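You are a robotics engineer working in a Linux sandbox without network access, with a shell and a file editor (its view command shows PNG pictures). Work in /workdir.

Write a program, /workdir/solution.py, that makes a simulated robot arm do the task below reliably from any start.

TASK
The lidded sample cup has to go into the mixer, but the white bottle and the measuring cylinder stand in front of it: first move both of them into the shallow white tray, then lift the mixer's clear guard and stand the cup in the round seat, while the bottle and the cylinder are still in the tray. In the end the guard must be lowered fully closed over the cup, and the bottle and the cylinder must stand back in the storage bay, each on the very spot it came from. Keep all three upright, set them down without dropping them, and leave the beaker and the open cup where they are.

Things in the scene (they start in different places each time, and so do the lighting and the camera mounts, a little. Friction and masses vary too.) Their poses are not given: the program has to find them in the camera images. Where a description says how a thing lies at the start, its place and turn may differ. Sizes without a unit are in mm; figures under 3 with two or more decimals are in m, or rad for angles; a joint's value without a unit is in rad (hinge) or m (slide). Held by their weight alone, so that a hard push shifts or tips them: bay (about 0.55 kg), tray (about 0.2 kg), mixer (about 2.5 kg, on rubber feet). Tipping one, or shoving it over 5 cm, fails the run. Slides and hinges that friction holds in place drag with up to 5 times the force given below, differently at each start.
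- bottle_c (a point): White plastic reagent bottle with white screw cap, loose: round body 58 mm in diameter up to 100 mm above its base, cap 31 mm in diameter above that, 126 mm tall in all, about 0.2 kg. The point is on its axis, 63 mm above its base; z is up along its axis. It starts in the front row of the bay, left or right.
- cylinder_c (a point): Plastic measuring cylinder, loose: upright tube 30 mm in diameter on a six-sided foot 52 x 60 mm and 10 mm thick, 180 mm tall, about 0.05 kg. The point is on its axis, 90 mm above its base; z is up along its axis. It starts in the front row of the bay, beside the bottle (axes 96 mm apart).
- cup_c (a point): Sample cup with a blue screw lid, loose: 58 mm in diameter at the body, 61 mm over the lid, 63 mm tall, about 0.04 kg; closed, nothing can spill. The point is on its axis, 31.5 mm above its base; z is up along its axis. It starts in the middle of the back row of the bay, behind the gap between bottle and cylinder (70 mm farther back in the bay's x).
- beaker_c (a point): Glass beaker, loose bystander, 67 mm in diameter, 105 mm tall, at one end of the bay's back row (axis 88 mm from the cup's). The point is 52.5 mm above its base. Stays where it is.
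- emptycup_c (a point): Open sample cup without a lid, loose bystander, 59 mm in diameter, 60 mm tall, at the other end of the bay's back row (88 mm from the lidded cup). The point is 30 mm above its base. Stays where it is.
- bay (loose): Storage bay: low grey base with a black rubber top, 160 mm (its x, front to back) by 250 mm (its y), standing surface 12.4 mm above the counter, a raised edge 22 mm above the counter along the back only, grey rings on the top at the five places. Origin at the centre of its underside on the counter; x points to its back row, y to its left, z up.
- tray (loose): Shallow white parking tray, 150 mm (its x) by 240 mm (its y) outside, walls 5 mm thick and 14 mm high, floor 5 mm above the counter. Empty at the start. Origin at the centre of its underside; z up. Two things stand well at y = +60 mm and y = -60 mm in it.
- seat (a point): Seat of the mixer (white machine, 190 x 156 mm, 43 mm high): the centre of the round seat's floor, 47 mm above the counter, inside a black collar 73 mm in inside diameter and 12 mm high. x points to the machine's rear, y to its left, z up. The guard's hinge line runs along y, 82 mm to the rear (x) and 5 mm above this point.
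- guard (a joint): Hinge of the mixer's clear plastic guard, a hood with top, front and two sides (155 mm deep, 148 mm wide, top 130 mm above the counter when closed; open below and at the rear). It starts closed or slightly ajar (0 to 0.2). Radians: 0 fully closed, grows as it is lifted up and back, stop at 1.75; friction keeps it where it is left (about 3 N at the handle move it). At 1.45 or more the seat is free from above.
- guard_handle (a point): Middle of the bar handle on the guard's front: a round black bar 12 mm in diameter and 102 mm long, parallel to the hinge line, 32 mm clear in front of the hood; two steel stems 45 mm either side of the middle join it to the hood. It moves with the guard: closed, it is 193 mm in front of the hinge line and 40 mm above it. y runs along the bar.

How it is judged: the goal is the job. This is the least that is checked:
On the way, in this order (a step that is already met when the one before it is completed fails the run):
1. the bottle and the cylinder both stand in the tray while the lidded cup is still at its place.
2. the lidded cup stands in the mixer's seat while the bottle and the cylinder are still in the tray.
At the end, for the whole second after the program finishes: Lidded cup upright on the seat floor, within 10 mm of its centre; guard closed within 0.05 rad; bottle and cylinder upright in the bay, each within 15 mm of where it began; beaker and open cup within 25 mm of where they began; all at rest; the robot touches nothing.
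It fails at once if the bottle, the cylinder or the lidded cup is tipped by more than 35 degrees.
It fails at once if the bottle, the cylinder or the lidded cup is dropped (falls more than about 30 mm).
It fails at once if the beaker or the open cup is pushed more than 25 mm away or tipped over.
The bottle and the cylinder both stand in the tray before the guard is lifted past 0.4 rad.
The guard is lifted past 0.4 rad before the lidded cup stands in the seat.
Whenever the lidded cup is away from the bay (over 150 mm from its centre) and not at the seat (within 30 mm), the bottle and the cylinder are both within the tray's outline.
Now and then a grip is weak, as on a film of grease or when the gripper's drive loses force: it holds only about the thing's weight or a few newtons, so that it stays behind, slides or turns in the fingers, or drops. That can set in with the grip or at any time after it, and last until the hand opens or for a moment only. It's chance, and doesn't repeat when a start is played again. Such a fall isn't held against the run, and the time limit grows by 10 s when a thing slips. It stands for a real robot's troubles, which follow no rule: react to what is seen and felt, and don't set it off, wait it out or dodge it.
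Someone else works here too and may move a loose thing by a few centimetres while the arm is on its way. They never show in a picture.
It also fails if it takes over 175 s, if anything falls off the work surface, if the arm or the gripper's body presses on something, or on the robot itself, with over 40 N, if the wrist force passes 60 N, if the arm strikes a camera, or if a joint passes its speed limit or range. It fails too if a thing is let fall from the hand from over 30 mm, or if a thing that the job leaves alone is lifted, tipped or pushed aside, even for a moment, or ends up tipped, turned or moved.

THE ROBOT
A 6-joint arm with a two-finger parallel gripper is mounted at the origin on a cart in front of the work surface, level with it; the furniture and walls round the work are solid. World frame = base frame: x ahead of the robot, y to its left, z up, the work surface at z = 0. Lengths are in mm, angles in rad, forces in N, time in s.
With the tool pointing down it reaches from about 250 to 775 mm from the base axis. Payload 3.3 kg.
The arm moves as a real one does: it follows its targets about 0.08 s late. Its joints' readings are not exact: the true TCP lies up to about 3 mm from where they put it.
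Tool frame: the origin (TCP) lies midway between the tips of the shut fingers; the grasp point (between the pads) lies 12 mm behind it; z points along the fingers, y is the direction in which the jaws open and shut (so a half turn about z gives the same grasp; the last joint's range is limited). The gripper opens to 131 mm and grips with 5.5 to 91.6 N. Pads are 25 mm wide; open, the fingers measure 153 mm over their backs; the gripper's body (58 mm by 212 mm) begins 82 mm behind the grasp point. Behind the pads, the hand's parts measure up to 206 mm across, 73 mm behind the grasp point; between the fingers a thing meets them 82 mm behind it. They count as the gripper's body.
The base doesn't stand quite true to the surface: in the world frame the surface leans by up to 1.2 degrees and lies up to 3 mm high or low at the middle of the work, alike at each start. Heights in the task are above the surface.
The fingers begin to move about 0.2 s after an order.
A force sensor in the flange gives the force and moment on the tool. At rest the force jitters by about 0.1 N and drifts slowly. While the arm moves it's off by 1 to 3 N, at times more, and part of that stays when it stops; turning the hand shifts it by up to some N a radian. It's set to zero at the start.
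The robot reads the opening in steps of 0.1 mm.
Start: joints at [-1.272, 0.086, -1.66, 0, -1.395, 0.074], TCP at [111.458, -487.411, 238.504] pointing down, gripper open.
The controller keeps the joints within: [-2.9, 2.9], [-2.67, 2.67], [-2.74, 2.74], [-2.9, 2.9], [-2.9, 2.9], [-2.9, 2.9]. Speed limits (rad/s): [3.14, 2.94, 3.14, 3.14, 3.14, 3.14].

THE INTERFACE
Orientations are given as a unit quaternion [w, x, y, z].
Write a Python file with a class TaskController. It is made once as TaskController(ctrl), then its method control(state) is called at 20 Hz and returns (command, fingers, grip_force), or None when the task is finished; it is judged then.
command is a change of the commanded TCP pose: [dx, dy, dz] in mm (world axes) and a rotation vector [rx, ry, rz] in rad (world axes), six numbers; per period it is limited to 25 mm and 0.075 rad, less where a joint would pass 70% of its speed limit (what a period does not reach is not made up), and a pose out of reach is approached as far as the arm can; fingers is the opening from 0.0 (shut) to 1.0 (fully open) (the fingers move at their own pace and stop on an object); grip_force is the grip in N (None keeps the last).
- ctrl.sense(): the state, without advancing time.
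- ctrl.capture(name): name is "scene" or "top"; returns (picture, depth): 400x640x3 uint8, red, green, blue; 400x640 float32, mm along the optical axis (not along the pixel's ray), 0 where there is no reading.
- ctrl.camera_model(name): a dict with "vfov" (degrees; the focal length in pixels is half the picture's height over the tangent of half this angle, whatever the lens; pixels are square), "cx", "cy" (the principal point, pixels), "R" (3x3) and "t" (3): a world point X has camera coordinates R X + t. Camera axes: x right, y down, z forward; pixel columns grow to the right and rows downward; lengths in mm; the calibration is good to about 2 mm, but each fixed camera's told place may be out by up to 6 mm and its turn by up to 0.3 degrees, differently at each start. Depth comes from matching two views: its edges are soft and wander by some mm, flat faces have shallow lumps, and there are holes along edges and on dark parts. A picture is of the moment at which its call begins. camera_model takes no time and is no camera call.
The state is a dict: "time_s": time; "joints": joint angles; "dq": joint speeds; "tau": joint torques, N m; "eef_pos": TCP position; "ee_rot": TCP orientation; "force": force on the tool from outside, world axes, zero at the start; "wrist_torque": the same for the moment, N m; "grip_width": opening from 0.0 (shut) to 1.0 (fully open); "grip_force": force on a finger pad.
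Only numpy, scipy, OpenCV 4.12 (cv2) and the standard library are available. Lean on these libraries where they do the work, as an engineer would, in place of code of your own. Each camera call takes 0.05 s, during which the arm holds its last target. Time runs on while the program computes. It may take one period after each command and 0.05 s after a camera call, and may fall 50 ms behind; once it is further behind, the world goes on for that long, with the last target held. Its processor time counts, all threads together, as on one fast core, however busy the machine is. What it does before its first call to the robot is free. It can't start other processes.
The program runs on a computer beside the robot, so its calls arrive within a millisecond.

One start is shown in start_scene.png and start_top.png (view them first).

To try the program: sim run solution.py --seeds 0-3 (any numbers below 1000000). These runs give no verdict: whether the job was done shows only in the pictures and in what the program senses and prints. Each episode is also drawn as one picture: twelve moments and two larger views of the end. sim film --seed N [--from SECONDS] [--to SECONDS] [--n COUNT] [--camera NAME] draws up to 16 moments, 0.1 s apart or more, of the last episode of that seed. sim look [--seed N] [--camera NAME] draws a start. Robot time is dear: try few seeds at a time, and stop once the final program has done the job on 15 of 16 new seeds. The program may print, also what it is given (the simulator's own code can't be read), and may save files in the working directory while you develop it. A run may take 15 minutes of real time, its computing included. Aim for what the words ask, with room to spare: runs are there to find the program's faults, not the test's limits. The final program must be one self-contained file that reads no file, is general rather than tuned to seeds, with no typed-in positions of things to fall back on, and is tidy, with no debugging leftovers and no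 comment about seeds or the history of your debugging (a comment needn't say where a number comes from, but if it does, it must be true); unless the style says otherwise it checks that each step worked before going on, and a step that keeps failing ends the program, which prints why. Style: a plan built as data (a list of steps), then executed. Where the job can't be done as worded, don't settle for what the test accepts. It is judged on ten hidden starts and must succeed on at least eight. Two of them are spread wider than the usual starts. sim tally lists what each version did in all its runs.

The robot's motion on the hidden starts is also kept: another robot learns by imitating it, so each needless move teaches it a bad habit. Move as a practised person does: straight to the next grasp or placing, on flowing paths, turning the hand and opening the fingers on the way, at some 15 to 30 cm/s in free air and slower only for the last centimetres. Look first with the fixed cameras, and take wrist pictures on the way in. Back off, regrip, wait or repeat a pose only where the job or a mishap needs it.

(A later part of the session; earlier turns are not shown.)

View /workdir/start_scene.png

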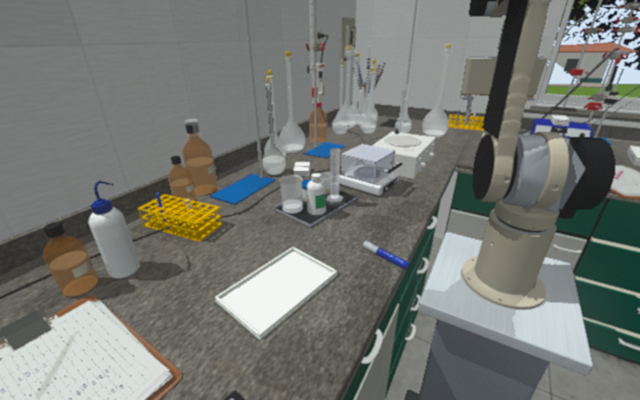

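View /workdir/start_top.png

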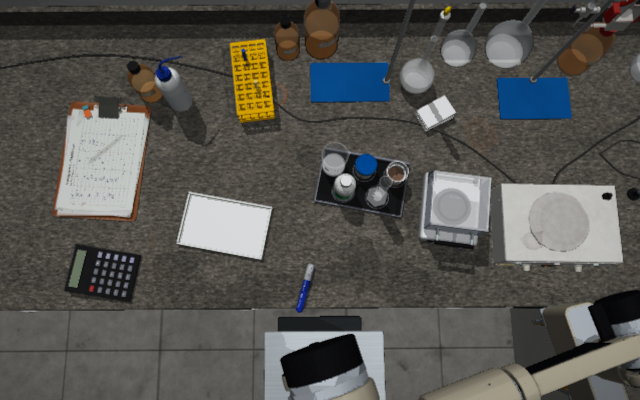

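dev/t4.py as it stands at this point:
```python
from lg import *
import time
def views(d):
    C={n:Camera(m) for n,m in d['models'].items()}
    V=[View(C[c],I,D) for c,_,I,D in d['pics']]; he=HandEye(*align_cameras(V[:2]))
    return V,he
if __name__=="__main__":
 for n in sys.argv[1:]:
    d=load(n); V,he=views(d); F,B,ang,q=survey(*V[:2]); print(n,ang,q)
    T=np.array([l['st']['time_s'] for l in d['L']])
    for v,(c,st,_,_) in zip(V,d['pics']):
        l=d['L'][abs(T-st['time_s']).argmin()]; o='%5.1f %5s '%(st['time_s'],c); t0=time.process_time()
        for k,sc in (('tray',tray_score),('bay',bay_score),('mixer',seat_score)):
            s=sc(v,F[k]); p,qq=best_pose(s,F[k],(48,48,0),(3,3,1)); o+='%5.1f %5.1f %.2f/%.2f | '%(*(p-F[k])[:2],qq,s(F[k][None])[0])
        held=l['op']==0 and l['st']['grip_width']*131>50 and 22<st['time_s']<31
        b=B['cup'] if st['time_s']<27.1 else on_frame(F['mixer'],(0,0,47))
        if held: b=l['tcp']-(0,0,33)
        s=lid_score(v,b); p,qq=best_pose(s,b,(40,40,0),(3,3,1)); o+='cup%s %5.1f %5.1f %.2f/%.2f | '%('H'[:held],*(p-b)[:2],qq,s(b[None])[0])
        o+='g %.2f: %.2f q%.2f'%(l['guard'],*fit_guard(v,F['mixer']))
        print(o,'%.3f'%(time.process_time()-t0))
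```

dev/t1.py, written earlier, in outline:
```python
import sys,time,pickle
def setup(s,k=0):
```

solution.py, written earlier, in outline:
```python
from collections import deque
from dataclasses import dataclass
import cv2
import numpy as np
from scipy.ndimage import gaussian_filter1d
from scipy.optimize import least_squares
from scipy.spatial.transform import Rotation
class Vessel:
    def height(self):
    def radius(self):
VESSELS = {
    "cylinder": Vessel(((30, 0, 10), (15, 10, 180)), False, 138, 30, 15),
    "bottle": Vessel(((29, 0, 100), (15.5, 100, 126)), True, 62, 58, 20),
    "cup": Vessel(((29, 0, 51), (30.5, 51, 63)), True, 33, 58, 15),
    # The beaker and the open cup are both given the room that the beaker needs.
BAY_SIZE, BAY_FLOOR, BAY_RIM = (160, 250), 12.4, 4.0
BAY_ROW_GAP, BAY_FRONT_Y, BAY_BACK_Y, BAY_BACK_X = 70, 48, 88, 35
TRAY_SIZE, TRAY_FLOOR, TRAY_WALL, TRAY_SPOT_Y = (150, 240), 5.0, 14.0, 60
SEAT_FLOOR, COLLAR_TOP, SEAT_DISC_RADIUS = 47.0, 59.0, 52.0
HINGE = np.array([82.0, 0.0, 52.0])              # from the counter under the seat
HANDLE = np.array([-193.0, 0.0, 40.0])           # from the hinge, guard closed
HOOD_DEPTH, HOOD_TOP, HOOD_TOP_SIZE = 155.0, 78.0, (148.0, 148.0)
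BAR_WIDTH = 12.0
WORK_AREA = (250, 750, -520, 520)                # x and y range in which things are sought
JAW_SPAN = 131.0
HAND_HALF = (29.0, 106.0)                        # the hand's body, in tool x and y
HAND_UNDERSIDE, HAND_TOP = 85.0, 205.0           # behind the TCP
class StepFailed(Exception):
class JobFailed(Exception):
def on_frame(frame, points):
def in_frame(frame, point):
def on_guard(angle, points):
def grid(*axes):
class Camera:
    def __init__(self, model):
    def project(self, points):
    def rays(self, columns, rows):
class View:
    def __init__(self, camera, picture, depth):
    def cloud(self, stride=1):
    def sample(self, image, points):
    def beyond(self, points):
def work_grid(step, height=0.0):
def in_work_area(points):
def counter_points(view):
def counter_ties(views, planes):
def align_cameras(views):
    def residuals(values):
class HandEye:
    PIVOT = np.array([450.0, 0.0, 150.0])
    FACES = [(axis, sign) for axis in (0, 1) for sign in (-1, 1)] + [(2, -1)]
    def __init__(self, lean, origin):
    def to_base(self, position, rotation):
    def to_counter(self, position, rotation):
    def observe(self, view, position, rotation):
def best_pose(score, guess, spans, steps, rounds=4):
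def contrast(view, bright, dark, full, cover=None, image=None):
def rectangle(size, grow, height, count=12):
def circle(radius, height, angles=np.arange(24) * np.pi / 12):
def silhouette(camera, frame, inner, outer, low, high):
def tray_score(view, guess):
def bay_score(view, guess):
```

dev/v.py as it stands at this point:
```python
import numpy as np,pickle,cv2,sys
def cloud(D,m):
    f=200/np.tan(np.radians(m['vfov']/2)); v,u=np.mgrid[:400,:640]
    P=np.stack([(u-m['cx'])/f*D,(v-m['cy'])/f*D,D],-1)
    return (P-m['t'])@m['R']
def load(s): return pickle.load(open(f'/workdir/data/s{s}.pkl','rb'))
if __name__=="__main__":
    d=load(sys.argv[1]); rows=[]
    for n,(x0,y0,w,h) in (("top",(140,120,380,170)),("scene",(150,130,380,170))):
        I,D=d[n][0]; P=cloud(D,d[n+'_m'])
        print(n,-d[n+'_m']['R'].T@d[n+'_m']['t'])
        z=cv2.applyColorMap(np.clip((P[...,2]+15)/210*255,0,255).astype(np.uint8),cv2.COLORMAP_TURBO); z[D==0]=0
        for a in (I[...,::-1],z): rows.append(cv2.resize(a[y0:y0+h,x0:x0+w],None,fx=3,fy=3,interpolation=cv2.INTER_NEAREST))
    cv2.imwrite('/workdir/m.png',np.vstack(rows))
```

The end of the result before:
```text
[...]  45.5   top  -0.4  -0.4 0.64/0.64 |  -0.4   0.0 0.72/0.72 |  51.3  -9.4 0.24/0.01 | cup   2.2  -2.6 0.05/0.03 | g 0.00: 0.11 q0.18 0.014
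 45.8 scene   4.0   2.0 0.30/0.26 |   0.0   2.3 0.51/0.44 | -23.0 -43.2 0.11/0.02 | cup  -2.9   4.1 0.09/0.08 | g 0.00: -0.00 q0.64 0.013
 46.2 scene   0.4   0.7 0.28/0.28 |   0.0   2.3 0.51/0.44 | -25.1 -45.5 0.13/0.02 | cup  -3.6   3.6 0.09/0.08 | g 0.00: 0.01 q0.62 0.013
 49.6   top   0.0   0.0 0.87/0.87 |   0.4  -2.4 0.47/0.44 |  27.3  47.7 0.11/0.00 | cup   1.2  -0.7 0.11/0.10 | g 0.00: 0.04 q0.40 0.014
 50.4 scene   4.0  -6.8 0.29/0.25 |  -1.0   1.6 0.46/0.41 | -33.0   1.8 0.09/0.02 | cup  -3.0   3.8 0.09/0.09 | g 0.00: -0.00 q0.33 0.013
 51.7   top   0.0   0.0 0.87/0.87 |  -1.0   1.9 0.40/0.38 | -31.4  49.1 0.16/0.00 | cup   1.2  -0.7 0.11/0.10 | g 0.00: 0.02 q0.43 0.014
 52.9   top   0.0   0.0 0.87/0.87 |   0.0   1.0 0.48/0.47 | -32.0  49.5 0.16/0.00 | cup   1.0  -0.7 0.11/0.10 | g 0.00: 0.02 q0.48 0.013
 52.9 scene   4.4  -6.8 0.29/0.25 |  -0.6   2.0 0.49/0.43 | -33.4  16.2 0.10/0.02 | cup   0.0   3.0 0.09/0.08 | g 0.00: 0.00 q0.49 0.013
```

```bash
cd /workdir/dev; cat > t5.py <<'E'
from t4 import *
from t1 import draw
R=[]
for n in sys.argv[1:]:
    d=load(n); V,he=views(d); F,B,ang,q=survey(*V[:2]); m=F['mixer']
    p,q=fit_mixer(V[-2:],(*m,0),(8,8,.04,.06),(2,2,.02,.02)); print(n,'end shift',in_frame(m,(*p[:2],0))[:2],'%.3f %.3f q%.2f'%(p[2]-m[2],p[3],q))
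    c=[(seat_score(v,m)(m[None])[0],i) for i,v in enumerate(V) if d['pics'][i][0]=='top']; v=V[max(c)[1]]
    s,q=best_pose(seat_score(v,m),m,(9,9,0),(3,3,1)); print('   open',in_frame(m,(*s[:2],0))[:2],q)
    S=[on_frame(m,circle(52,47)),on_frame(m,circle(36.5,59)),on_frame(m,grid([-108,95],[-78,0,78],[43]))]
    R.append(np.hstack([draw(x,S,(*m[:2],50),50,5) for x in (V[0],v,V[-2])]))
cv2.imwrite('/workdir/m.png',np.vstack(R))
E
sed -i 's/^exec(open.*/sys.path.insert(0,"\/workdir"); from solution import */' t1.py; OMP_NUM_THREADS=1 python3 t5.py 1261 2036 4179 0472
```

View /workdir/m.png

```text
1261 end shift [3.8 0.8] -0.010 0.007 q0.68
   open [3.7 0.9] 0.8324667811393738
2036 end shift [2.5 0.8] -0.003 0.002 q0.64
   open [3.  0.7] 0.8106170296669006
4179 end shift [3.9 1.1] -0.006 0.003 q0.67
   open [4.1 1.4] 0.8134984970092773
0472 end shift [2.3 1.6] 0.003 0.005 q0.71
   open [2.  2.2] 0.7704904079437256
```

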